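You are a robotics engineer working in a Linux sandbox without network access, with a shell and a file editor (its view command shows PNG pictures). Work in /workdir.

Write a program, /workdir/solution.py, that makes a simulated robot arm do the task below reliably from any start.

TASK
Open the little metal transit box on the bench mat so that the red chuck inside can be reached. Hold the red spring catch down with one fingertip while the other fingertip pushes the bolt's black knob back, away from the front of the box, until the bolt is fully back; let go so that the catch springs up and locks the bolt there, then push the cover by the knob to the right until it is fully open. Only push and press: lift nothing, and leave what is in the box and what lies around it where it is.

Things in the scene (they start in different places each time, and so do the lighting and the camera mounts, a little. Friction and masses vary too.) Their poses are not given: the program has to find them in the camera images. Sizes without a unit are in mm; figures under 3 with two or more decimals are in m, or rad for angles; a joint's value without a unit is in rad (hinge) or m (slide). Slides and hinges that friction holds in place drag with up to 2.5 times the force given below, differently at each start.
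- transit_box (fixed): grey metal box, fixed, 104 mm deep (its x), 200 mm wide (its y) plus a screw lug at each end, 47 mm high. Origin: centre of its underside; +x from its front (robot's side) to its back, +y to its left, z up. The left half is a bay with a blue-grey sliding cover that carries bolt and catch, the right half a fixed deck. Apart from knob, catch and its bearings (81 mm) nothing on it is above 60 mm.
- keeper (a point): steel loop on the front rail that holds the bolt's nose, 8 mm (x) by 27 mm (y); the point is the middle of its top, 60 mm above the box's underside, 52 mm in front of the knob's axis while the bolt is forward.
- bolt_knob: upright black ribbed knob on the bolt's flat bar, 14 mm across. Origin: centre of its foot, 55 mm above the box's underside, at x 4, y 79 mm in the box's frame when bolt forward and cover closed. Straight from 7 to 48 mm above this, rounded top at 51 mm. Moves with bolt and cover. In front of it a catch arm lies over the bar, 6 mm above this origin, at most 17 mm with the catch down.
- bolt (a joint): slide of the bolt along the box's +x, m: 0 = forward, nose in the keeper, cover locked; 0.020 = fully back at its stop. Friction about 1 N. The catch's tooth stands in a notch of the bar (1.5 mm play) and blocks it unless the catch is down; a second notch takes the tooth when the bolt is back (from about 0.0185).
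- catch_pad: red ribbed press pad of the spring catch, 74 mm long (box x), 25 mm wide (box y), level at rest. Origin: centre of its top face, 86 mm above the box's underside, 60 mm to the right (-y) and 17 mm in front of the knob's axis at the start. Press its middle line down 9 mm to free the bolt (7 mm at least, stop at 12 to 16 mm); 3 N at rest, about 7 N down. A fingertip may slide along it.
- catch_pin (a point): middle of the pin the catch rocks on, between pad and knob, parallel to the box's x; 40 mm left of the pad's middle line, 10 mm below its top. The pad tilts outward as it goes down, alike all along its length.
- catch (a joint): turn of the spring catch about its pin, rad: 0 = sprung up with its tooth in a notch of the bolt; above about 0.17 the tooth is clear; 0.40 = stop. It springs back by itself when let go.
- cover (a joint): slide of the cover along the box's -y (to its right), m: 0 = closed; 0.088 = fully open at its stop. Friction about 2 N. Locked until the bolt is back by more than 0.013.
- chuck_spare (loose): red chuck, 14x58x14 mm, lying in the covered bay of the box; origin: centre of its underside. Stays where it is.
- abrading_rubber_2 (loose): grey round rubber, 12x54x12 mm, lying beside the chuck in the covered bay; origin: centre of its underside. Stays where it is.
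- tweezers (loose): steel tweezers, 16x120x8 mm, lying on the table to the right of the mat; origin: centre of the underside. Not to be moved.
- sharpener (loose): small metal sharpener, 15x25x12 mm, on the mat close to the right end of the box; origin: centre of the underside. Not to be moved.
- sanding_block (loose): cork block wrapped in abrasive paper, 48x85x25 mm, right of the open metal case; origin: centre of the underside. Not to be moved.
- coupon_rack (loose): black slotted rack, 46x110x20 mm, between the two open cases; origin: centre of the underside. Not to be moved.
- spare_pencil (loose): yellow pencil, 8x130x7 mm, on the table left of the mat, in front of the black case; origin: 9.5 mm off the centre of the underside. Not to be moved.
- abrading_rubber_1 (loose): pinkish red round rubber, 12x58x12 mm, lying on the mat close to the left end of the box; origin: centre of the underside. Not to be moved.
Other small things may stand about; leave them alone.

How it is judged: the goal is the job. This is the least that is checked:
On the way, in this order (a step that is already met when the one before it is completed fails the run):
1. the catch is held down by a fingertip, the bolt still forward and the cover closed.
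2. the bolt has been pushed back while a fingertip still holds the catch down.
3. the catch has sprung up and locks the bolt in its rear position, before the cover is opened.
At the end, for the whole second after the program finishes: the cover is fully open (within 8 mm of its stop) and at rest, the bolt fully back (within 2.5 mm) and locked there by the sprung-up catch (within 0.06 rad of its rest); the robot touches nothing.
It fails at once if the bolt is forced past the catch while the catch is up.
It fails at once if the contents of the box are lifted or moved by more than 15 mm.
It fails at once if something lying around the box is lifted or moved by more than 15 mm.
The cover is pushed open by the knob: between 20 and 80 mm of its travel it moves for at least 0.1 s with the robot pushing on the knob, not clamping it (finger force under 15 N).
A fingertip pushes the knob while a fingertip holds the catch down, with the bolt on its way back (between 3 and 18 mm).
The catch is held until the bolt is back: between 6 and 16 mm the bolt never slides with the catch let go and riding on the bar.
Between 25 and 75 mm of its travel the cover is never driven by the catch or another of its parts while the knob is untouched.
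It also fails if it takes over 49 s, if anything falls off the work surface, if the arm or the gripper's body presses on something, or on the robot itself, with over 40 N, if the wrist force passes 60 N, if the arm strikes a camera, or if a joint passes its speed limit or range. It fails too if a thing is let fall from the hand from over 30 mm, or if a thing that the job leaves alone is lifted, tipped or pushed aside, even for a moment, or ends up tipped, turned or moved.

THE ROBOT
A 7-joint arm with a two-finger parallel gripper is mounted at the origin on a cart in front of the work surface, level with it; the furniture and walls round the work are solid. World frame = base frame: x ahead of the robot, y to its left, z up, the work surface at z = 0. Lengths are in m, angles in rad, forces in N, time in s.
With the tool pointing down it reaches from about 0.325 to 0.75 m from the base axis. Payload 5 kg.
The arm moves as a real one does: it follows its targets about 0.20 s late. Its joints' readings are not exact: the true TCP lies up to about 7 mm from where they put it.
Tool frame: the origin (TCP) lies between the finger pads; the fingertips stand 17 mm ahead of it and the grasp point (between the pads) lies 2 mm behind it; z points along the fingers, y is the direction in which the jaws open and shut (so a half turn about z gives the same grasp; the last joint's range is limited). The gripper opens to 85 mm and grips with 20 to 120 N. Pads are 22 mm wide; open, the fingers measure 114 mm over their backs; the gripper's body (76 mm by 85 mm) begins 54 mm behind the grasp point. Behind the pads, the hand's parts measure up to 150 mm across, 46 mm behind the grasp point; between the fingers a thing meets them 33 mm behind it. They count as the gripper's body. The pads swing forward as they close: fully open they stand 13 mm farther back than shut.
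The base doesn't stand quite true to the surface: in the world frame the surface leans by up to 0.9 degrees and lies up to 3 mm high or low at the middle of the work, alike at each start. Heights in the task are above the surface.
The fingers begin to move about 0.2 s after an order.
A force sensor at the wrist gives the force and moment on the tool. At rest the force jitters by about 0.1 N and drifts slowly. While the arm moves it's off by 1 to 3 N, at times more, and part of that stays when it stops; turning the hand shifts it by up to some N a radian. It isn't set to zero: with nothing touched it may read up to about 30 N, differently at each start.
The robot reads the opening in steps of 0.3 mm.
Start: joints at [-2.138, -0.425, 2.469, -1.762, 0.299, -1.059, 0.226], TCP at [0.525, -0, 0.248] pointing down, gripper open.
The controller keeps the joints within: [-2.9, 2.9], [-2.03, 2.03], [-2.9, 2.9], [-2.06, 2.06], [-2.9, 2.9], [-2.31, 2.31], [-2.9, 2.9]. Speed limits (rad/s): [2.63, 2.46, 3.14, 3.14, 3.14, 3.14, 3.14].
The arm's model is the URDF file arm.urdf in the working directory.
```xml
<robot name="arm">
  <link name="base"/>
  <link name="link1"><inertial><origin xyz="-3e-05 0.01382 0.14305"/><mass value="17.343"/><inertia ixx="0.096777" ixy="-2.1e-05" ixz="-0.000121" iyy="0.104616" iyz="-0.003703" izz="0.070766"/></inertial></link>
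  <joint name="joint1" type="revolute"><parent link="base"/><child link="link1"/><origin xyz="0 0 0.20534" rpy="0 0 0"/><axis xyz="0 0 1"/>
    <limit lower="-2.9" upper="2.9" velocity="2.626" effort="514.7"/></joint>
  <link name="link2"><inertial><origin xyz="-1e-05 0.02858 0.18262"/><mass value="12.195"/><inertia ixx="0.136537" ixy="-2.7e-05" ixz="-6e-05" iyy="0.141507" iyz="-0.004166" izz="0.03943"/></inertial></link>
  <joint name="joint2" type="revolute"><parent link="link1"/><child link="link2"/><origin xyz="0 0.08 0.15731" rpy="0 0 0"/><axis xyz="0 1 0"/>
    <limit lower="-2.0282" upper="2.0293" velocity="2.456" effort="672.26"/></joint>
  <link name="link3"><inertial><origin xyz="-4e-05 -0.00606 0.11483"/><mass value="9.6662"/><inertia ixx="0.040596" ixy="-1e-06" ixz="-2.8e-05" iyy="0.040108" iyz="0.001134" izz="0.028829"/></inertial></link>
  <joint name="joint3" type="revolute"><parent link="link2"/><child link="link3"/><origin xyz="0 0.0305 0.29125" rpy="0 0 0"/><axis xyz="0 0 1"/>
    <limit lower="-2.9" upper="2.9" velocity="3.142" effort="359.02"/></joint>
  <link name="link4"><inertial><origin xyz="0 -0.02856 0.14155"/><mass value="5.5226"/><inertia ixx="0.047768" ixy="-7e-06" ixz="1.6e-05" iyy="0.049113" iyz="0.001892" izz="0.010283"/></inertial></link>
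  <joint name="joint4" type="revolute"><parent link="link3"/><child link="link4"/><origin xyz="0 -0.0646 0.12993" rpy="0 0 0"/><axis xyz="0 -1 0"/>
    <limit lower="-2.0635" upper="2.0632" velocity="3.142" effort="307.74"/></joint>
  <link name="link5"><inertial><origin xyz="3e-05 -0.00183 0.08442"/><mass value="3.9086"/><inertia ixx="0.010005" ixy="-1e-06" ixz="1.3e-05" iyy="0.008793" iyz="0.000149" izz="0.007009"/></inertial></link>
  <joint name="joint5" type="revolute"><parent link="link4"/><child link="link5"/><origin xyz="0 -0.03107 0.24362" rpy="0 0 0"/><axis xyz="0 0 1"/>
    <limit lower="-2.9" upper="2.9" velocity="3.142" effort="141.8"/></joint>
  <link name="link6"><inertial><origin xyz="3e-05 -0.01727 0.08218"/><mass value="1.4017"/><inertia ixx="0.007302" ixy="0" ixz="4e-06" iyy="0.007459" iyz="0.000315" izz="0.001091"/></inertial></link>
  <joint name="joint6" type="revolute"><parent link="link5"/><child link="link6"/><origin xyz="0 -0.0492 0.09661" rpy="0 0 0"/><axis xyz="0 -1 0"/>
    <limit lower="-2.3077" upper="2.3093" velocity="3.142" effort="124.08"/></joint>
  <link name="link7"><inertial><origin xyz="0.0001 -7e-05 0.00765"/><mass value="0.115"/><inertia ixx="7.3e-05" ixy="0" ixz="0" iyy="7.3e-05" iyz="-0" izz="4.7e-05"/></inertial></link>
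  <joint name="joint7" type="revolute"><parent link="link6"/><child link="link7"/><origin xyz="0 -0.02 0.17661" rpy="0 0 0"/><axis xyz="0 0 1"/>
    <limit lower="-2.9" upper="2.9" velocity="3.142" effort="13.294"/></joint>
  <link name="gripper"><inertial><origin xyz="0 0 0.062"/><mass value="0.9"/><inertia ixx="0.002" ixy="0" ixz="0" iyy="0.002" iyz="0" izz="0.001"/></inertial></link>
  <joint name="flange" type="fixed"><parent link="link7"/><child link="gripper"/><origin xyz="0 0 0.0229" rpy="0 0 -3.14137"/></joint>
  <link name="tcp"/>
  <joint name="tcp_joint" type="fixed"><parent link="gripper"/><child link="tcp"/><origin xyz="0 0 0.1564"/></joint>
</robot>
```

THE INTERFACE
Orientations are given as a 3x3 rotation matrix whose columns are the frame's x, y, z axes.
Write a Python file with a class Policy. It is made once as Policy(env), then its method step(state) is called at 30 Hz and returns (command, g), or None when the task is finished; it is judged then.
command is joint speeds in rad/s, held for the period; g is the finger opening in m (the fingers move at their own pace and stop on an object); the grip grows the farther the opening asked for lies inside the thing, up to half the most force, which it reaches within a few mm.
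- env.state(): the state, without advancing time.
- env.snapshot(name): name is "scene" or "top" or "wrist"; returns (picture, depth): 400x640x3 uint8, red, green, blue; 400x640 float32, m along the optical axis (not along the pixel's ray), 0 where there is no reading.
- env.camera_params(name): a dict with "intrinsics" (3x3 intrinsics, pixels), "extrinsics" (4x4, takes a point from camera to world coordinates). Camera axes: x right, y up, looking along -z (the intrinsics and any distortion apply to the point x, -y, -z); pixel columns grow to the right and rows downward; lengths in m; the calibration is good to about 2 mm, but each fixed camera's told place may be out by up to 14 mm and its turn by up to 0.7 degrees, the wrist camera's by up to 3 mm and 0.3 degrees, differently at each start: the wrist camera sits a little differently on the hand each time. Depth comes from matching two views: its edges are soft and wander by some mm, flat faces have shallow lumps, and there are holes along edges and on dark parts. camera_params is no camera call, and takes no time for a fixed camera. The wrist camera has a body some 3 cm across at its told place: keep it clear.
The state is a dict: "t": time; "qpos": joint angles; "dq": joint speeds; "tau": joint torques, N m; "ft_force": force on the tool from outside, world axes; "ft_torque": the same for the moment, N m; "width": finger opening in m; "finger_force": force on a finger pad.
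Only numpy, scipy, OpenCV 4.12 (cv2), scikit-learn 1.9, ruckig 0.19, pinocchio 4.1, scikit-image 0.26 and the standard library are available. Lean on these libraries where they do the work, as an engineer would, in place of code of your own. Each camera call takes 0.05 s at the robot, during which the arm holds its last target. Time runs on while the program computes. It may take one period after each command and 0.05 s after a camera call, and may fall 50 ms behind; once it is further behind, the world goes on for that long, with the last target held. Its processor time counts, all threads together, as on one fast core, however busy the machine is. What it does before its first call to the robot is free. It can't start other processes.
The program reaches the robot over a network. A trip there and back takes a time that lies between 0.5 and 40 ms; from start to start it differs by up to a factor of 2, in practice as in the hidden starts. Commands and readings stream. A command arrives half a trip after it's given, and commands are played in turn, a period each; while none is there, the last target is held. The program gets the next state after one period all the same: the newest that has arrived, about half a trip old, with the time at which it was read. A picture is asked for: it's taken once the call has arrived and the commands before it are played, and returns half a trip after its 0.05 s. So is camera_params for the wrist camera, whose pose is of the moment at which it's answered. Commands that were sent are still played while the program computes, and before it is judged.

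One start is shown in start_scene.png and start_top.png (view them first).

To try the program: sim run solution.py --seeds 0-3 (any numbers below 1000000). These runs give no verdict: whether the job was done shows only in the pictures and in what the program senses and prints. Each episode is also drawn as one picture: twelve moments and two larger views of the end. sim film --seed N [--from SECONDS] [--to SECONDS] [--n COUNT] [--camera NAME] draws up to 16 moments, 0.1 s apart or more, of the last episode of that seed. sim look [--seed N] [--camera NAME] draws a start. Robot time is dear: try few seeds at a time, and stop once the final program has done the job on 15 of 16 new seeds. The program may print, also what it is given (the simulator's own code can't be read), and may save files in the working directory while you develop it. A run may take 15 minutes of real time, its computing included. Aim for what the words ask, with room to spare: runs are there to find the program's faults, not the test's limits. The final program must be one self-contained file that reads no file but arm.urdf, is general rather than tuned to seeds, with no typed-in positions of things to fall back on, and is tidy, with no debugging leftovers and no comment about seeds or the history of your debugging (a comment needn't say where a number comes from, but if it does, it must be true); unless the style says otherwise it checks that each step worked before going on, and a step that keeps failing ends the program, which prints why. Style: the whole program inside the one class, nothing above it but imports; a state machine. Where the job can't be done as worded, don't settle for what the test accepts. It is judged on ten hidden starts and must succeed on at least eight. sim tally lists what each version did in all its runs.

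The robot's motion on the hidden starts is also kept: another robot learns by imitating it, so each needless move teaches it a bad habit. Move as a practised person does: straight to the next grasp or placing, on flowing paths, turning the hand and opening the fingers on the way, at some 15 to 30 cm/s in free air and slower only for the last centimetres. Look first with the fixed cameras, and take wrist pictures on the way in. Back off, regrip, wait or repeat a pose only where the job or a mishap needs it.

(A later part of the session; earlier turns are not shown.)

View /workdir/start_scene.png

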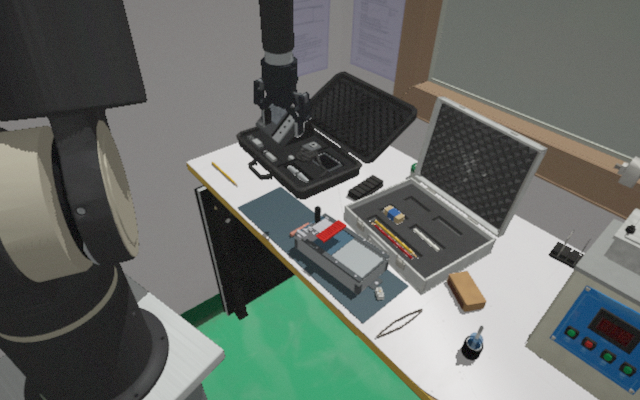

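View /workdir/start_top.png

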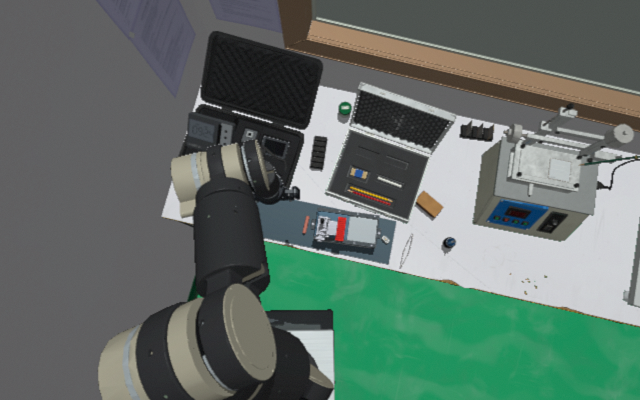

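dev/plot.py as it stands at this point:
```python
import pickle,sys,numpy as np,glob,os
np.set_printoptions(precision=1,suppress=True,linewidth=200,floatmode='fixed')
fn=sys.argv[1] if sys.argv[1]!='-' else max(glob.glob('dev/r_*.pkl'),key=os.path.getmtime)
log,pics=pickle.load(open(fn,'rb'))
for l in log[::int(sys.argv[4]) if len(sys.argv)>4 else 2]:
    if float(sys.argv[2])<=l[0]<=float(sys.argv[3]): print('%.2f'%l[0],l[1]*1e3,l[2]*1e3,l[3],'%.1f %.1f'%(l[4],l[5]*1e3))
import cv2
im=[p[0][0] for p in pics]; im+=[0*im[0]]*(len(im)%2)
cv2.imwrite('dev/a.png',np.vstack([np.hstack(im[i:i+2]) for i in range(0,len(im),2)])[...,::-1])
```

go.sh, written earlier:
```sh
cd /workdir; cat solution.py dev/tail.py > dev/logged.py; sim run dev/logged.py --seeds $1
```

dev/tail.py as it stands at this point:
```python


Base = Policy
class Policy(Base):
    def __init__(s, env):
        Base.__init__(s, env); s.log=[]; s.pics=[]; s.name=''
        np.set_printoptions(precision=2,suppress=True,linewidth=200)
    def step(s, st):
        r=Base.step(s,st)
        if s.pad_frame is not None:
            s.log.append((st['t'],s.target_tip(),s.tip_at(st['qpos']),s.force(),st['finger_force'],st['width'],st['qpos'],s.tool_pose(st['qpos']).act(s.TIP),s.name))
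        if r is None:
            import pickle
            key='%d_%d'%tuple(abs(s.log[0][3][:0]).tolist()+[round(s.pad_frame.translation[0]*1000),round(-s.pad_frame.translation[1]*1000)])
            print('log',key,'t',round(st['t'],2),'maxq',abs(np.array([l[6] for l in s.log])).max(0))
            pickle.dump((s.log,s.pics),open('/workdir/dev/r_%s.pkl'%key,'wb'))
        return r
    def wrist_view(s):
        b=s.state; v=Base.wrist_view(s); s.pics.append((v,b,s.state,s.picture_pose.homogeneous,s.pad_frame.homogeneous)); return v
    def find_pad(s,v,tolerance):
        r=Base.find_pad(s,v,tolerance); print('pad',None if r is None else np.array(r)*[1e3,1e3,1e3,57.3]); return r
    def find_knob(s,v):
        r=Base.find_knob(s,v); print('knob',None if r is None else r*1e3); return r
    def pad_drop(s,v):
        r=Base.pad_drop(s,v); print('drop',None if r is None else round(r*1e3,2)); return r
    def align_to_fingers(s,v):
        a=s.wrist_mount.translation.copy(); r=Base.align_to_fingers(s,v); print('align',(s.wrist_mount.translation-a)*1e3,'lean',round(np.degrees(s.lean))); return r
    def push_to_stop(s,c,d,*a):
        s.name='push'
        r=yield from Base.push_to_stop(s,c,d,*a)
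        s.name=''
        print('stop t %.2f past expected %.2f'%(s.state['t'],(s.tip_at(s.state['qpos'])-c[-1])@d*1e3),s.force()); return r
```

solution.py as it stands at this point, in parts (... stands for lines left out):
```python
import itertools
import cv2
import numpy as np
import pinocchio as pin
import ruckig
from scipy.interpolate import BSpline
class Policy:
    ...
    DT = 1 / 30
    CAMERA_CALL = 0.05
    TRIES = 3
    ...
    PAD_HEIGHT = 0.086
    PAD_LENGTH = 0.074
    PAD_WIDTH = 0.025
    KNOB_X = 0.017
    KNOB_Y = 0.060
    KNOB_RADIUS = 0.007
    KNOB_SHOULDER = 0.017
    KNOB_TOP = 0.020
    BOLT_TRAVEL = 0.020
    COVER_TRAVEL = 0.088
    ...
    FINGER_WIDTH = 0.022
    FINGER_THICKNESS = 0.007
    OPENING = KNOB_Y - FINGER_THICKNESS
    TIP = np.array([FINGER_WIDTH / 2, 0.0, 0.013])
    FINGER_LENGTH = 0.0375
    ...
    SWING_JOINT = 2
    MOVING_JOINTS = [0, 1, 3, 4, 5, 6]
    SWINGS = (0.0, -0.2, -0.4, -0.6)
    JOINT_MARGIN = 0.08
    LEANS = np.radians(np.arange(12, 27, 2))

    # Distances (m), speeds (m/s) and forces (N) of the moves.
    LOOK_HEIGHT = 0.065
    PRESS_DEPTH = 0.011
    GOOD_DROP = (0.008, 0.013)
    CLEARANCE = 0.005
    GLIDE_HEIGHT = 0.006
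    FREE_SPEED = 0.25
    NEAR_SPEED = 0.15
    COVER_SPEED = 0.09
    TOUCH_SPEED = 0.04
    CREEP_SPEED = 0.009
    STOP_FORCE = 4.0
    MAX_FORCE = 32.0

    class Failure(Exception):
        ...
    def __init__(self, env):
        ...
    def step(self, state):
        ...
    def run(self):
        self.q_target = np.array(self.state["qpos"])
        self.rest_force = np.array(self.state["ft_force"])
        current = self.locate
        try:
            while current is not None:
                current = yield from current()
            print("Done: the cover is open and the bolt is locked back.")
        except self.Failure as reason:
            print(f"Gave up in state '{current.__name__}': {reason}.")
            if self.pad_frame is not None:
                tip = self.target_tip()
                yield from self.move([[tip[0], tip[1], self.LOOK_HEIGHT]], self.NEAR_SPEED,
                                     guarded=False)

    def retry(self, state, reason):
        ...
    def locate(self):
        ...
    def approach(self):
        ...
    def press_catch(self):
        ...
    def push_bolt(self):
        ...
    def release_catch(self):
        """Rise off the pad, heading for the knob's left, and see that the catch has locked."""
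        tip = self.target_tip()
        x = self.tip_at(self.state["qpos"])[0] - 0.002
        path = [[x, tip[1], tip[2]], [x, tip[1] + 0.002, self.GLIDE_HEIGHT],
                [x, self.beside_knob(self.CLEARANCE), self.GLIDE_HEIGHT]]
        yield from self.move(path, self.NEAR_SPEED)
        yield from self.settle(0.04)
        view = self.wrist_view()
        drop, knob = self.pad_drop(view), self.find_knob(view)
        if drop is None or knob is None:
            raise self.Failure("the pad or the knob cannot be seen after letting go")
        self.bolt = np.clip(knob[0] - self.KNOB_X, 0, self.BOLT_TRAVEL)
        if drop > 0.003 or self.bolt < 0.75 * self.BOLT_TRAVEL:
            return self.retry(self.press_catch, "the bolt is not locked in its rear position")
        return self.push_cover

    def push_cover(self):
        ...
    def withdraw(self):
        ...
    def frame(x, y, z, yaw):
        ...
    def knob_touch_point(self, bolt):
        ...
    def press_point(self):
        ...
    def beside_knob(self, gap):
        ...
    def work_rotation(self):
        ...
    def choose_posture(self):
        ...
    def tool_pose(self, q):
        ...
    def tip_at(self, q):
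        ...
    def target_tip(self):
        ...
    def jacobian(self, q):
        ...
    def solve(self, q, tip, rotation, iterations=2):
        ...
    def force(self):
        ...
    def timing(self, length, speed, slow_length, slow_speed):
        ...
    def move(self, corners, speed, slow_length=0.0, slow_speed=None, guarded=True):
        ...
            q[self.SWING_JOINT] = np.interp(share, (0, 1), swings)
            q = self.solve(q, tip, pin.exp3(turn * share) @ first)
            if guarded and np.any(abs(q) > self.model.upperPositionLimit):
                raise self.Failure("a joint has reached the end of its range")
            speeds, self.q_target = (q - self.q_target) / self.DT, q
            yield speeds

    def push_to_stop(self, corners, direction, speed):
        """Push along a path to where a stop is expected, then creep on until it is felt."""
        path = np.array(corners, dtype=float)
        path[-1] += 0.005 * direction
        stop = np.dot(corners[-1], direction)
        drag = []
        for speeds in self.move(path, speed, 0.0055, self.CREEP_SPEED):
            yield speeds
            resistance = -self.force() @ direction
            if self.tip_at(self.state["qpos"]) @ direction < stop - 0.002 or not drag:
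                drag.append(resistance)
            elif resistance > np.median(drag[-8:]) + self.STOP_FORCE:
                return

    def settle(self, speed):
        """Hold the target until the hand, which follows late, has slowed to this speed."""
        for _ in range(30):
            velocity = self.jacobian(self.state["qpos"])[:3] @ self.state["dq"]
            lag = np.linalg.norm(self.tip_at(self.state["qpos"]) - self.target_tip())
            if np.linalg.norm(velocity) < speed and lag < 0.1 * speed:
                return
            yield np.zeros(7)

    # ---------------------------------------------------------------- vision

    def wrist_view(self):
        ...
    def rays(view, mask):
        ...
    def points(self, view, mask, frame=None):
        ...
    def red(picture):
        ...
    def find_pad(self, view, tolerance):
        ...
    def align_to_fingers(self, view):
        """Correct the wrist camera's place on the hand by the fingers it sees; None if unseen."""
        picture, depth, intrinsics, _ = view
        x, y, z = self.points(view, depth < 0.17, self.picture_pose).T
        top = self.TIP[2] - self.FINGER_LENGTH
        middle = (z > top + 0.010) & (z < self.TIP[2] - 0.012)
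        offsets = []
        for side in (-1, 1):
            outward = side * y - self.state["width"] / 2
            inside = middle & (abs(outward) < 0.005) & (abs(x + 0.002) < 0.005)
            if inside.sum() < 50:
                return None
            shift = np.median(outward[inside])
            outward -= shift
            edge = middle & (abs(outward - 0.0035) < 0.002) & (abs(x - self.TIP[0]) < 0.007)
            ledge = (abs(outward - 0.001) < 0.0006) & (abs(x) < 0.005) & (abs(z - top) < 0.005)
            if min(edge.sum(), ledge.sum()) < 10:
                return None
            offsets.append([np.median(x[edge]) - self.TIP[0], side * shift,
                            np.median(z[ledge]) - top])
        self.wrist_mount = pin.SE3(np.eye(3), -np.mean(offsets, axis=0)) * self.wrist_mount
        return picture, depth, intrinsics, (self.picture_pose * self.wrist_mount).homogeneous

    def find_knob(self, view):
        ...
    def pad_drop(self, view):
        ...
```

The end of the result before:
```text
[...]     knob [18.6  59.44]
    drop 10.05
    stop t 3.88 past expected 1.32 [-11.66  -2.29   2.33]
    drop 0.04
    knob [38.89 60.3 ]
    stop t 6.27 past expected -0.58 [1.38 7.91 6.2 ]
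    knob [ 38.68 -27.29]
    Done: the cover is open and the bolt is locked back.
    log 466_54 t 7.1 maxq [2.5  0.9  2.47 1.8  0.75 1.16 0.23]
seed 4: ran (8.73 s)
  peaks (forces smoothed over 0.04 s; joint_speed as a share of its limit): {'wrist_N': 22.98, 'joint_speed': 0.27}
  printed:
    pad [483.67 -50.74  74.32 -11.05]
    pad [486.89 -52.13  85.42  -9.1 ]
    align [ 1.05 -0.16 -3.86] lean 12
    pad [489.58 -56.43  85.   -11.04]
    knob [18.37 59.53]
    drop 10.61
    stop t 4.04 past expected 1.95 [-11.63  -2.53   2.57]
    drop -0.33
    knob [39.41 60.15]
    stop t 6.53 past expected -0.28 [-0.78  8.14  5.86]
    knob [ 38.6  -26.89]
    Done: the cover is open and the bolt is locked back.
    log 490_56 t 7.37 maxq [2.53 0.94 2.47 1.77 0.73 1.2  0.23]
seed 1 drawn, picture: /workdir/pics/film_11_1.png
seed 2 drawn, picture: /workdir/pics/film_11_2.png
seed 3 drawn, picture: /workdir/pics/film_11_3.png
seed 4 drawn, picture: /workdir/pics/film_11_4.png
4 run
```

```bash
cd /workdir; python dev/plot.py dev/r_475_78.pkl 1.2 7.3 2;  python dev/plot.py dev/r_490_56.pkl 2.6 4.8 2; sim film --seed 2 --from 2.2 --to 7 --n 12 --camera wrist
```

```text
1.25 [-1.0 30.0 65.0] [-0.8 28.4 64.7] [-0.1 -0.7 -0.8] 0.0 52.9
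1.32 [-1.0 30.0 65.0] [-0.5 30.6 66.7] [-0.3 -1.5 -0.4] 0.0 52.9
1.44 [ 2.8 40.0 65.2] [ 3.8 42.5 68.9] [-0.1  0.3  0.1] 0.0 52.9
1.51 [ 2.5 39.1 63.0] [ 3.7 42.3 68.5] [-0.1  0.1 -0.2] 0.0 52.9
1.57 [ 1.7 37.0 58.1] [ 3.4 41.9 67.5] [-0.4  0.5  0.3] 0.0 52.9
1.64 [ 0.6 34.1 50.3] [ 3.0 41.5 66.2] [0.0 0.1 0.2] 0.0 52.9
1.71 [-0.5 31.3 40.9] [ 2.9 41.1 63.8] [-0.0  0.4 -0.0] 0.0 52.9
1.77 [-1.0 30.0 31.0] [ 2.3 39.6 59.6] [-0.1  0.1  0.6] 0.0 52.9
1.84 [-1.0 30.0 21.0] [ 1.4 37.3 53.4] [0.5 0.7 0.2] 0.0 52.9
1.91 [-1.0 30.0 12.3] [ 0.6 34.7 45.4] [-1.0 -0.5  1.7] 0.0 52.9
1.98 [-1.0 30.0  6.3] [-0.0 32.5 36.1] [-1.3  0.3 -0.5] 0.0 52.9
2.04 [-1.0 30.0  2.8] [-0.5 30.9 26.2] [-0.1 -0.1  0.3] 0.0 52.9
2.11 [-1.0 30.0  0.2] [-1.0 29.3 16.7] [ 0.3 -0.2 -1.2] 0.0 52.9
2.17 [-1.0 30.0 -2.5] [-1.5 28.0  8.9] [-0.4  0.9 -0.4] 0.0 52.9
2.24 [-1.0 30.0 -5.2] [-1.8 27.7  3.7] [-1.1  0.2 -0.2] 0.0 52.9
2.31 [-1.0 30.0 -7.8] [-1.5 28.4  0.6] [-0.1  0.2  0.2] 0.0 52.9
2.38 [ -1.0  30.0 -10.2] [-1.2 29.4 -1.1] [-1.7 -4.1  4.1] 2.0 52.9
2.44 [ -1.0  30.0 -11.0] [-0.7 30.4 -2.6] [-2.2 -5.3  4.9] 2.4 52.9
2.51 [ -1.0  30.0 -11.0] [-0.4 31.0 -4.4] [-2.0 -5.8  5.4] 2.9 52.9
2.58 [ -1.0  30.0 -11.0] [-0.4 30.8 -6.5] [-1.8 -5.8  5.9] 3.1 52.9
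2.64 [ -1.0  30.0 -11.0] [-0.5 30.5 -8.4] [-0.5 -3.8  5.0] 2.9 52.9
2.71 [ -1.0  30.0 -11.0] [-0.5 30.3 -9.5] [-0.0 -1.8  5.1] 2.7 52.9
2.83 [ -0.6  30.0 -11.0] [ -0.6  30.3 -10.1] [ 0.3 -2.3  5.4] 2.8 52.9
2.90 [  1.4  30.0 -11.0] [ -0.5  30.4 -10.1] [ 0.2 -3.1  5.3] 2.8 52.9
2.97 [  4.0  30.0 -11.0] [ -0.5  30.4 -10.1] [ 0.1 -3.2  5.5] 2.9 52.9
3.03 [  6.7  30.0 -11.0] [ -0.0  30.5 -10.1] [-4.8 -5.2  5.4] 3.1 52.9
3.10 [  9.4  30.0 -11.0] [  0.9  30.9 -10.0] [-6.5 -4.0  5.1] 3.0 52.9
3.17 [ 12.0  30.0 -11.0] [  2.9  31.3 -10.0] [-6.2 -2.1  5.6] 2.9 52.9
3.23 [ 14.7  30.0 -11.0] [  5.4  31.5 -10.2] [-5.7 -2.0  5.3] 2.7 52.9
3.30 [ 17.4  30.0 -11.0] [  7.8  31.3 -10.4] [-7.1 -0.1  6.6] 3.5 52.9
3.37 [ 20.0  30.0 -11.0] [ 10.3  31.2 -10.5] [-7.5  0.2  7.1] 3.5 52.9
3.43 [ 22.4  30.0 -11.0] [ 13.0  31.1 -10.6] [-7.7  0.5  6.8] 3.6 52.9
3.50 [ 23.5  30.0 -11.0] [ 15.6  31.0 -10.5] [-7.7  0.2  7.3] 3.6 52.9
3.57 [ 24.1  30.0 -11.0] [ 18.2  31.0 -10.6] [-7.8  0.6  6.9] 3.5 52.9
3.63 [ 24.7  30.0 -11.0] [ 20.5  30.8 -10.7] [-7.2  0.6  6.9] 3.4 52.9
3.70 [ 25.3  30.0 -11.0] [ 22.0  30.6 -10.8] [-7.0  0.7  6.9] 3.4 52.9
3.77 [ 25.9  30.0 -11.0] [ 23.1  30.4 -10.9] [-7.8  0.7  6.6] 3.4 52.9
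3.83 [ 26.5  30.0 -11.0] [ 23.8  30.5 -10.8] [-7.8 -0.4  6.2] 3.4 52.9
3.90 [ 27.1  30.0 -11.0] [ 24.5  30.6 -10.7] [-7.7 -1.5  5.2] 3.4 52.9
3.97 [ 27.7  30.0 -11.0] [ 25.2  30.6 -10.6] [-8.5 -2.1  4.3] 3.5 52.9
4.03 [ 27.9  30.0 -11.0] [ 25.4  30.6 -10.6] [-11.3  -1.9   2.3] 5.1 52.9
4.10 [ 26.8  30.0 -10.8] [ 25.7  30.5 -10.6] [-14.4  -1.4   2.0] 6.6 52.9
4.17 [24.2 30.3 -8.2] [ 25.8  30.6 -10.7] [-17.6  -0.6   3.3] 8.0 52.9
4.23 [23.4 31.1 -1.7] [ 25.8  30.5 -10.8] [-17.3   1.2   6.6] 8.2 52.9
4.30 [23.4 35.4  4.0] [ 25.5  30.3 -10.5] [-8.8  5.4  2.9] 5.3 52.9
4.37 [23.4 41.3  5.8] [25.1 29.6 -8.9] [-1.0  2.4  3.5] 1.9 52.9
4.43 [23.4 44.7  6.0] [25.1 30.5 -4.9] [ 0.7 -2.3  3.1] 1.8 52.9
4.50 [23.4 45.5  6.0] [24.4 33.7  0.2] [-1.3 -2.9  4.1] 1.4 52.9
4.57 [23.4 45.5  6.0] [24.4 39.6  4.6] [0.2 1.1 0.3] 0.0 52.9
4.63 [23.4 45.5  6.0] [24.8 44.5  7.1] [-0.2  0.5  1.2] 0.0 52.9
4.77 [23.8 45.5  6.0] [23.8 46.8  6.8] [-0.1  0.8  0.2] 0.0 52.9
4.83 [26.2 45.5  6.0] [23.4 45.9  5.8] [0.1 0.7 0.1] 0.0 52.9
4.90 [31.2 45.4  6.0] [23.2 45.5  5.2] [-0.3  0.0 -0.1] 0.0 52.9
4.97 [37.1 44.9  6.0] [23.7 45.7  5.2] [-0.7 -0.2 -0.0] 0.0 52.9
5.03 [43.0 43.6  6.0] [26.1 46.6  6.0] [-1.5  0.2 -0.8] 0.0 52.9
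5.10 [44.3 38.2  6.0] [30.3 47.4  6.9] [ 0.3  0.1 -0.7] 0.0 52.9
5.17 [44.3 32.2  6.0] [35.7 46.8  7.2] [-0.5  0.2 -0.1] 0.0 52.9
5.23 [44.3 26.2  6.0] [40.1 43.7  6.3] [ 0.2  1.2 -0.2] 0.0 52.9
5.30 [44.3 20.2  6.0] [42.2 38.1  4.8] [-3.6  8.6  6.0] 3.8 52.9
5.37 [44.3 14.2  6.0] [43.0 32.4  4.0] [-5.3  5.9  2.0] 2.6 52.9
5.43 [44.3  8.2  6.0] [43.3 27.2  4.3] [-5.1  6.0 -3.1] 2.6 52.9
5.50 [44.3  2.2  6.0] [43.6 22.1  4.8] [-4.5  5.1 -4.5] 2.6 52.9
5.57 [44.3 -3.8  6.0] [43.9 16.7  5.3] [-4.0  6.1 -4.3] 2.6 52.9
5.63 [44.3 -9.8  6.0] [44.2 11.1  5.6] [-3.6  5.7 -4.5] 2.6 52.9
5.70 [ 44.3 -15.8   6.0] [44.3  5.2  5.7] [-2.9  5.8 -4.4] 2.7 52.9
5.77 [ 44.3 -21.8   6.0] [44.2 -0.8  5.7] [-2.9  5.0 -2.5] 2.7 52.9
5.83 [ 44.3 -27.8   6.0] [44.2 -6.8  5.7] [-3.1  6.1 -1.2] 2.7 52.9
5.90 [ 44.3 -33.8   6.0] [ 44.2 -12.9   5.7] [-2.7  5.2  0.3] 2.7 52.9
5.97 [ 44.3 -39.7   6.0] [ 44.2 -18.8   5.7] [-4.0  5.8  1.1] 2.7 52.9
6.03 [ 44.3 -44.4   6.0] [ 44.2 -24.8   5.7] [-4.1  6.0  2.5] 2.7 52.9
6.10 [ 44.3 -46.5   6.0] [ 44.2 -30.8   5.8] [-3.5  5.7  1.9] 2.7 52.9
6.17 [ 44.3 -47.2   6.0] [ 44.2 -36.6   5.8] [-3.2  5.3  2.8] 2.6 52.9
6.23 [ 44.3 -47.8   6.0] [ 44.2 -41.5   5.8] [-3.2  4.8  2.5] 2.5 52.9
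6.30 [ 44.3 -48.4   6.0] [ 44.1 -44.9   5.8] [-2.6  4.8  2.1] 2.5 52.9
6.37 [ 44.3 -48.7   6.0] [ 44.2 -46.8   5.9] [-3.8 12.9  6.1] 6.3 52.9
6.43 [ 44.3 -47.5   6.1] [ 44.3 -47.2   6.0] [-4.7 22.3  8.7] 11.1 53.2
6.50 [ 44.3 -43.9   7.4] [ 44.3 -47.2   6.0] [-5.3 21.4  5.7] 10.8 53.2
6.57 [ 44.3 -41.8  13.7] [ 44.4 -47.2   6.1] [-6.1 20.8  4.4] 10.3 53.2
6.63 [ 44.3 -41.8  23.7] [ 44.3 -47.0   6.1] [-6.8 14.9  0.2] 7.5 53.2
6.70 [ 44.3 -41.8  35.4] [ 44.0 -47.0   7.2] [ -0.3  10.3 -11.2] 4.9 53.2
6.77 [ 44.3 -41.8  46.8] [ 43.5 -46.8  10.8] [ 1.2  7.5 -7.7] 3.2 52.9
6.83 [ 44.3 -41.8  55.8] [ 42.9 -46.6  17.8] [ 0.5  0.4 -0.2] 0.0 52.9
6.90 [ 44.3 -41.8  61.7] [ 43.0 -45.9  27.8] [-0.6 -0.3  0.2] 0.0 52.9
6.97 [ 44.3 -41.8  64.5] [ 43.9 -44.4  39.2] [0.1 0.1 0.1] 0.0 52.9
7.03 [ 44.3 -41.8  65.0] [ 45.0 -42.7  50.2] [-0.6  0.9  0.6] 0.0 52.9
7.10 [ 44.3 -41.8  65.0] [ 45.8 -41.4  58.8] [-0.2  0.5  1.4] 0.0 52.9
7.17 [ 44.3 -41.8  65.0] [ 46.2 -40.7  63.9] [0.2 0.6 1.0] 0.0 52.9
2.65 [ -1.0  30.0 -11.0] [-0.3 30.3 -9.2] [ 0.4 -2.0  5.6] 2.7 52.9
2.72 [ -0.9  30.0 -11.0] [-0.4 30.3 -9.9] [ 0.7 -2.0  5.3] 2.7 52.9
2.84 [  0.2  30.0 -11.0] [ -0.3  30.4 -10.1] [ 0.6 -2.7  5.4] 2.8 52.9
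2.91 [  2.7  30.0 -11.0] [ -0.3  30.4 -10.1] [ 0.3 -3.1  5.7] 2.9 52.9
2.98 [  5.4  30.0 -11.0] [ -0.1  30.4 -10.1] [-0.9 -2.7  5.3] 2.9 52.9
3.04 [  8.0  30.0 -11.0] [ 0.6 30.7 -9.9] [-6.5 -5.5  5.0] 3.1 52.9
3.11 [ 10.7  30.0 -11.0] [ 2.0 31.1 -9.6] [-6.8 -3.6  5.6] 2.9 52.9
3.17 [ 13.4  30.0 -11.0] [ 4.4 31.5 -9.5] [-6.3 -2.3  5.9] 2.9 52.9
3.24 [ 16.0  30.0 -11.0] [ 6.8 31.5 -9.7] [-7.7 -0.8  5.2] 3.7 52.9
3.31 [ 18.7  30.0 -11.0] [ 9.2 31.3 -9.9] [-7.8  0.1  8.2] 4.0 52.9
3.38 [ 21.3  30.0 -11.0] [ 11.7  31.2 -10.0] [-7.5  0.7  8.0] 4.0 52.9
3.44 [ 23.1  30.0 -11.0] [ 14.4  31.1 -10.0] [-7.1 -0.1  7.9] 4.0 52.9
3.51 [ 23.8  30.0 -11.0] [ 17.0  31.1 -10.0] [-8.3  0.2  8.4] 4.0 52.9
3.58 [ 24.4  30.0 -11.0] [ 19.5  31.1 -10.1] [-7.5  0.3  8.0] 3.9 52.9
3.64 [ 25.0  30.0 -11.0] [ 21.4  30.8 -10.2] [-7.5  1.6  6.7] 3.8 52.9
3.71 [ 25.6  30.0 -11.0] [ 22.6  30.7 -10.4] [-7.7  1.0  7.5] 3.8 52.9
3.77 [ 26.2  30.0 -11.0] [ 23.5  30.6 -10.4] [-8.3  0.2  7.3] 3.8 52.9
3.84 [ 26.8  30.0 -11.0] [ 24.2  30.7 -10.2] [-8.6 -1.2  6.3] 3.8 52.9
3.91 [ 27.4  30.0 -11.0] [ 24.9  30.8 -10.1] [-8.3 -2.1  4.2] 3.7 52.9
3.98 [ 28.0  30.0 -11.0] [ 25.5  30.8 -10.1] [-8.2 -2.6  4.0] 3.6 52.9
4.04 [ 28.2  30.0 -11.0] [ 26.0  30.8 -10.0] [-11.6  -2.5   2.6] 5.0 52.9
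4.11 [ 27.1  30.0 -10.8] [ 26.2  30.7 -10.0] [-14.1  -1.6   2.6] 6.3 52.9
4.17 [24.7 30.4 -8.0] [ 26.4  30.7 -10.1] [-16.5  -0.6   3.9] 7.7 52.9
4.24 [24.0 31.2 -1.6] [ 26.4  30.6 -10.2] [-16.3   1.9   6.1] 8.0 52.9
4.31 [24.0 35.5  4.1] [26.0 30.3 -9.9] [-8.2  3.1  2.1] 5.0 52.9
4.38 [24.0 41.4  5.8] [25.6 29.6 -8.2] [-0.2  1.9  3.5] 1.8 52.9
4.44 [24.0 44.7  6.0] [25.6 30.5 -4.2] [ 1.5 -2.7  2.7] 1.7 52.9
4.51 [24.0 45.5  6.0] [25.1 33.9  0.9] [ 0.4 -0.6 -0.1] 0.0 52.9
4.58 [24.0 45.5  6.0] [25.2 39.5  5.1] [-0.5  0.8  0.0] 0.0 52.9
4.64 [24.0 45.5  6.0] [25.6 44.3  7.4] [ 0.3 -0.4  0.2] 0.0 52.9
4.77 [24.3 45.5  6.0] [24.8 46.9  7.2] [ 0.0 -0.7  0.6] 0.0 52.9
picture: /workdir/pics/part_0_2.png
```

View /workdir/pics/part_0_2.png

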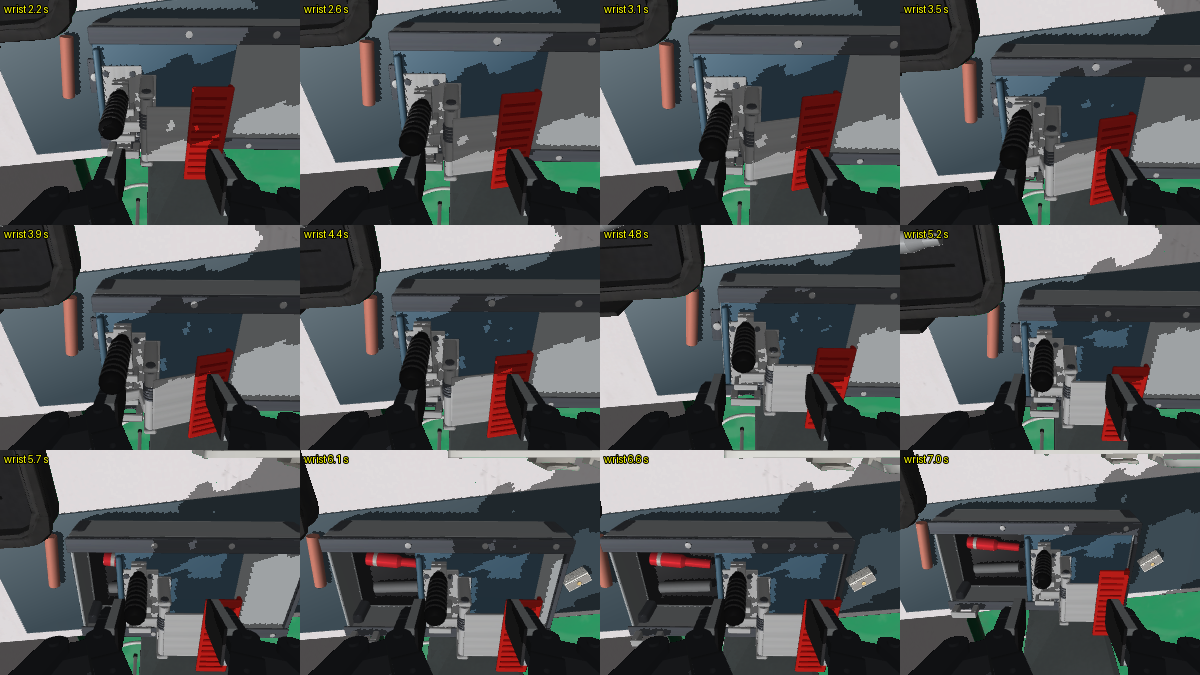

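```bash
cd /workdir; python - <<'E'
s=open('solution.py').read()
def R(a,b):
    global s
    assert s.count(a)==1,a
    s=s.replace(a,b)
a=s.index("    def push_to_stop");b=s.index("    def settle")
s=s[:a]+'''    def push_to_stop(self, corners, direction, speed):
        """Push to where a stop is expected, creep on until it is felt, then ease off the knob."""
        stop = np.dot(corners[-1], direction)
        path = np.array(corners, dtype=float)
        path[-1] += self.OVERRUN * direction
        creep = self.OVERRUN + 0.04 * speed
        drag = []
        for speeds in self.move(path, speed, creep, self.CREEP_SPEED):
            yield speeds
            reached = self.tip_at(self.state["qpos"]) @ direction
            resistance = -self.force() @ direction
            if reached < stop - 0.003 or not drag:
                drag.append(resistance)
            elif resistance > np.median(drag[-8:]) + self.STOP_FORCE:
                break
        tip = self.target_tip()
        eased = tip + (reached - self.EASE - tip @ direction) * direction
        yield from self.move([eased], self.NEAR_SPEED, guarded=False)

'''+s[b:]
R("    GLIDE_HEIGHT = 0.006\n","    GLIDE_HEIGHT = 0.006\n    OVERRUN = 0.006\n    EASE = 0.003\n")
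R('''        tip = self.target_tip()
        x = self.tip_at(self.state["qpos"])[0] - 0.002
        path = [[x, tip[1], tip[2]], [x, tip[1] + 0.002, self.GLIDE_HEIGHT],
                [x, self.beside_knob(self.CLEARANCE), self.GLIDE_HEIGHT]]
''','''        x, y, _ = self.target_tip()
        path = [[x, y, self.GLIDE_HEIGHT], [x, self.beside_knob(self.CLEARANCE), self.GLIDE_HEIGHT]]
''')
R('''        tip = self.target_tip()
        y = self.tip_at(self.state["qpos"])[1] + self.CLEARANCE
        path = [[tip[0], y, z] for z in (tip[2], self.KNOB_TOP, self.LOOK_HEIGHT)]
        yield from self.move(path, self.FREE_SPEED)
''','''        x, y, _ = self.target_tip()
        yield from self.move([[x, y + self.CLEARANCE, self.LOOK_HEIGHT]], self.FREE_SPEED)
''')
R("(abs(x - self.TIP[0]) < 0.007)","(abs(x - self.TIP[0]) < 0.008)")
R("(abs(z - top) < 0.005)","(abs(z - top) < 0.007)")
R("(abs(outward - 0.001) < 0.0006) & (abs(x) < 0.005)","(abs(outward - 0.001) < 0.0006) & (abs(x) < 0.005)")
open('solution.py','w').write(s)
t=open('dev/tail.py').read()
t=t.replace("""        print('stop t %.2f past expected %.2f'%(s.state['t'],(s.tip_at(s.state['qpos'])-c[-1])@d*1e3),s.force()); return r""",
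"""        L=s.log[n:]; print('stop t %.2f past expected %.2f'%(s.state['t'],max((l[2]-c[-1])@d for l in L)*1e3),'target %.2f'%(max((l[1]-c[-1])@d for l in L)*1e3),'peak %.1f'%max(-l[3]@d for l in L)); return r""").replace("s.name='push'","s.name='push'; n=len(s.log)")
open('dev/tail.py','w').write(t)
E
cat > dev/fault.py <<'E'

Logged=Policy
class Policy(Logged):
    def __init__(s,env):
        Logged.__init__(s,env); s.depth=0.006; s.n=0
    def push_to_stop(s,c,d,*a):
        s.n+=1; c=np.array(c,float)
        if s.n==1: c[-1]-=0.012*d
        if s.n==3: c[-1]-=0.035*d
        yield from Logged.push_to_stop(s,c,d,*a)
E
sh dev/go.sh 2; python dev/plot.py - 3.6 8 2; cat solution.py dev/tail.py dev/fault.py > dev/faulty.py; sim run dev/faulty.py --seeds 5
```

```text
seed 2: ran (9.5 s)
  peaks (forces smoothed over 0.04 s; joint_speed as a share of its limit): {'wrist_N': 20.0, 'joint_speed': 0.26}
  printed:
    pad [491.27 -72.82  87.95 -20.77]
    pad [474.29 -67.3   80.85 -22.49]
    align [ 3.92 -0.46 -2.03] lean 12
    pad [475.44 -78.04  85.49 -21.67]
    knob [18.81 60.07]
    drop 9.81
    stop t 4.43 past expected 1.86 target 3.99 peak 17.3
    drop -0.43
    knob [39.37 60.28]
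    stop t 7.33 past expected -0.41 target 0.72 peak 18.9
    knob [ 38.46 -26.87]
    Done: the cover is open and the bolt is locked back.
    log 475_78 t 8.13 maxq [2.58 0.92 2.47 1.76 0.76 1.17 0.25]
seed 2 drawn, picture: /workdir/pics/film_12_2.png
1 run
3.63 [ 23.8  30.0 -11.0] [ 20.1  30.7 -10.7] [-7.0  0.8  6.8] 3.4 52.9
3.70 [ 24.4  30.0 -11.0] [ 21.4  30.5 -10.8] [-7.1  0.6  6.8] 3.4 52.9
3.77 [ 25.0  30.0 -11.0] [ 22.3  30.4 -10.8] [-8.0  0.3  6.5] 3.4 52.9
3.83 [ 25.6  30.0 -11.0] [ 22.9  30.5 -10.7] [-7.9 -0.9  5.8] 3.4 52.9
3.90 [ 26.2  30.0 -11.0] [ 23.6  30.6 -10.6] [-7.8 -1.7  4.9] 3.3 52.9
3.97 [ 26.8  30.0 -11.0] [ 24.3  30.6 -10.5] [-7.9 -2.1  4.6] 3.3 52.9
4.03 [ 27.4  30.0 -11.0] [ 24.9  30.7 -10.5] [-7.1 -2.0  4.2] 3.3 52.9
4.10 [ 28.0  30.0 -11.0] [ 25.4  30.7 -10.5] [-9.9 -2.3  3.6] 4.6 52.9
4.17 [ 27.7  30.0 -11.0] [ 25.6  30.6 -10.5] [-13.3  -1.5   3.4] 5.9 52.9
4.23 [ 25.8  30.0 -11.0] [ 25.8  30.6 -10.5] [-16.8  -0.8   4.3] 7.5 52.9
4.30 [ 23.4  30.0 -11.0] [ 25.9  30.6 -10.7] [-17.3   1.0   6.5] 8.5 52.9
4.37 [ 22.5  30.0 -11.0] [ 25.8  30.5 -10.7] [-15.0   2.4   8.1] 7.9 52.9
4.43 [ 22.5  30.0 -11.0] [ 25.5  30.2 -10.9] [-7.9  5.1 10.9] 5.9 52.9
4.50 [22.5 30.0 -9.8] [ 25.0  30.1 -10.9] [-0.4  2.7  7.5] 3.3 52.9
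4.57 [22.5 30.4 -6.0] [ 24.7  30.4 -10.7] [ 5.3 -2.2  5.5] 2.8 52.9
4.63 [22.5 32.5 -0.0] [ 24.3  30.6 -10.2] [ 5.6 -3.4  5.4] 2.9 52.9
4.70 [22.5 37.6  4.5] [24.4 30.4 -9.3] [ 4.4 -1.4  5.0] 2.4 52.9
4.77 [22.5 42.7  5.8] [23.9 30.2 -7.0] [4.1 1.0 3.5] 1.8 52.9
4.83 [22.5 45.1  6.0] [22.9 31.2 -3.0] [ 2.4 -2.8  3.5] 1.8 52.9
4.90 [22.5 45.5  6.0] [22.7 35.3  1.5] [-0.5 -0.7  0.1] 0.0 52.9
4.97 [22.5 45.5  6.0] [23.4 41.2  5.1] [-0.7 -0.2  0.3] 0.0 52.9
5.03 [22.5 45.5  6.0] [23.5 45.2  6.9] [-0.9  0.6 -0.4] 0.0 52.9
5.17 [22.8 45.5  6.0] [22.7 46.6  6.5] [-0.3 -0.1 -0.1] 0.0 52.9
5.23 [25.2 45.5  6.0] [22.4 46.0  5.8] [-0.3  0.1  0.0] 0.0 52.9
5.30 [30.2 45.4  6.0] [22.2 45.7  5.4] [-0.6  0.2 -0.2] 0.0 52.9
5.37 [36.2 45.0  6.0] [23.0 45.9  5.6] [-1.1  0.3 -0.3] 0.0 52.9
5.43 [42.1 43.9  6.0] [25.3 46.7  6.3] [-1.2  0.6  0.4] 0.0 52.9
5.50 [44.3 39.1  6.0] [29.5 47.4  7.1] [-1.6 -0.1  0.1] 0.0 52.9
5.57 [44.3 33.1  6.0] [34.8 46.9  7.2] [-1.1  1.1  0.6] 0.0 52.9
5.63 [44.3 27.1  6.0] [39.5 44.1  6.4] [-0.2  1.0  0.5] 0.0 52.9
5.70 [44.3 21.1  6.0] [42.0 38.8  4.8] [-1.2  3.8  4.1] 2.0 52.9
5.77 [44.3 15.1  6.0] [42.8 33.0  3.9] [-4.1  4.6  3.6] 2.5 52.9
5.83 [44.3  9.1  6.0] [43.3 27.9  4.1] [-4.7  6.0 -2.9] 2.6 52.9
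5.90 [44.3  3.1  6.0] [43.6 22.9  4.7] [-2.9  5.2 -4.3] 2.6 52.9
5.97 [44.3 -2.9  6.0] [44.0 17.5  5.3] [-4.0  5.8 -4.6] 2.6 52.9
6.03 [44.3 -8.9  6.0] [44.2 11.9  5.6] [-4.0  6.0 -3.8] 2.6 52.9
6.10 [ 44.3 -14.9   6.0] [44.3  6.1  5.8] [-3.7  5.7 -4.9] 2.6 52.9
6.17 [ 44.3 -20.9   6.0] [44.2  0.1  5.8] [-3.3  5.6 -3.1] 2.7 52.9
6.23 [ 44.3 -26.9   6.0] [44.3 -6.0  5.7] [-3.0  5.4 -1.4] 2.7 52.9
6.30 [ 44.3 -32.9   6.0] [ 44.3 -11.9   5.7] [-2.1  5.7  0.0] 2.7 52.9
6.37 [ 44.3 -38.6   6.0] [ 44.2 -17.9   5.7] [-3.6  6.7  1.2] 2.7 52.9
6.43 [ 44.3 -42.4   6.0] [ 44.3 -23.9   5.7] [-2.7  5.7  1.6] 2.7 52.9
6.50 [ 44.3 -43.7   6.0] [ 44.3 -29.9   5.8] [-2.9  5.0  2.2] 2.7 52.9
6.57 [ 44.3 -44.3   6.0] [ 44.3 -35.4   5.8] [-2.6  5.6  2.0] 2.6 52.9
6.63 [ 44.3 -44.9   6.0] [ 44.2 -39.8   5.9] [-3.7  4.3  2.1] 2.5 52.9
6.70 [ 44.3 -45.5   6.0] [ 44.2 -42.7   5.9] [-3.0  5.2  1.7] 2.4 52.9
6.77 [ 44.3 -46.1   6.0] [ 44.2 -44.3   5.9] [-2.7  5.5  2.3] 2.4 52.9
6.83 [ 44.3 -46.7   6.0] [ 44.2 -45.1   5.8] [-2.7  5.2  3.6] 2.4 52.9
6.90 [ 44.3 -47.3   6.0] [ 44.2 -45.7   5.8] [-2.7  5.2  4.3] 2.4 52.9
6.97 [ 44.3 -47.9   6.0] [ 44.3 -46.2   5.8] [-2.5  5.2  4.7] 2.4 52.9
7.03 [ 44.3 -48.2   6.0] [ 44.2 -46.6   5.8] [-3.1 10.8  7.3] 5.2 52.9
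7.10 [ 44.3 -47.1   6.0] [ 44.3 -46.9   5.9] [-4.1 15.7  8.1] 7.7 53.2
7.17 [ 44.3 -45.0   6.0] [ 44.3 -47.1   5.9] [-4.8 18.9  7.4] 9.4 53.2
7.23 [ 44.3 -43.7   6.0] [ 44.4 -47.1   6.0] [-4.9 17.9  6.3] 8.9 53.2
7.30 [ 44.3 -43.6   6.0] [ 44.3 -47.0   6.0] [-4.7 16.7  5.8] 8.2 53.2
7.37 [ 44.3 -43.6   6.3] [ 44.3 -46.6   6.0] [-4.6  9.0  2.5] 4.3 52.9
7.43 [ 44.3 -43.4   8.7] [ 44.3 -46.1   6.0] [-0.8  0.8  0.2] 0.3 52.9
7.50 [ 44.3 -42.9  14.1] [ 44.3 -45.8   6.0] [-0.3  0.3  0.2] 0.0 52.9
7.57 [ 44.3 -42.2  22.7] [ 44.4 -45.7   6.2] [-0.5  0.3  0.1] 0.0 52.9
7.63 [ 44.3 -41.3  33.5] [ 44.1 -45.8   7.7] [ 0.0  0.0 -0.6] 0.0 52.9
7.70 [ 44.3 -40.3  44.7] [ 43.2 -45.7  11.6] [-0.4  0.4 -1.1] 0.0 52.9
7.77 [ 44.3 -39.5  54.2] [ 43.2 -44.7  18.7] [-1.5 -0.0 -1.0] 0.0 52.9
7.83 [ 44.3 -39.0  60.7] [ 43.7 -42.9  28.5] [-0.2 -1.9 -0.5] 0.0 52.9
7.90 [ 44.3 -38.7  64.1] [ 44.6 -40.5  39.8] [-1.4 -1.5  0.2] 0.0 52.9
7.97 [ 44.3 -38.6  65.0] [ 45.6 -38.3  50.8] [-0.1 -0.4  0.9] 0.0 52.9
seed 5: ran (16.11 s, 0.11 s of it while the program computed)
  peaks (forces smoothed over 0.04 s; joint_speed as a share of its limit): {'wrist_N': 22.49, 'joint_speed': 0.2}
  printed:
    pad [ 453.21 -114.49   74.71  -20.76]
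    pad [ 457.31 -114.42   80.26  -20.47]
    align [-0.58 -0.78 -2.88] lean 12
    pad [ 449.86 -116.48   86.19  -21.57]
    knob [18.81 59.93]
    drop 4.61
    Trying again: the pad is 4.6 mm down.
    drop 8.08
    stop t 4.92 past expected 5.21 target 6.00 peak 7.7
    drop 6.06
    knob [31.08 59.76]
    Trying again: the bolt is not locked in its rear position.
    drop 8.94
    stop t 7.83 past expected 1.66 target 3.86 peak 17.0
    drop -0.19
    knob [38.96 59.39]
    stop t 10.88 past expected 6.19 target 6.00 peak 7.0
    knob [38.17  0.99]
    Trying again: the cover is 59 mm open.
    stop t 13.84 past expected 0.01 target 1.92 peak 22.4
    knob [ 38.55 -26.93]
    Done: the cover is open and the bolt is locked back.
    log 450_116 t 14.64 maxq [2.64 0.89 2.47 1.81 0.74 1.16 0.23]
seed 5 drawn, picture: /workdir/pics/film_13_5.png
1 run
```

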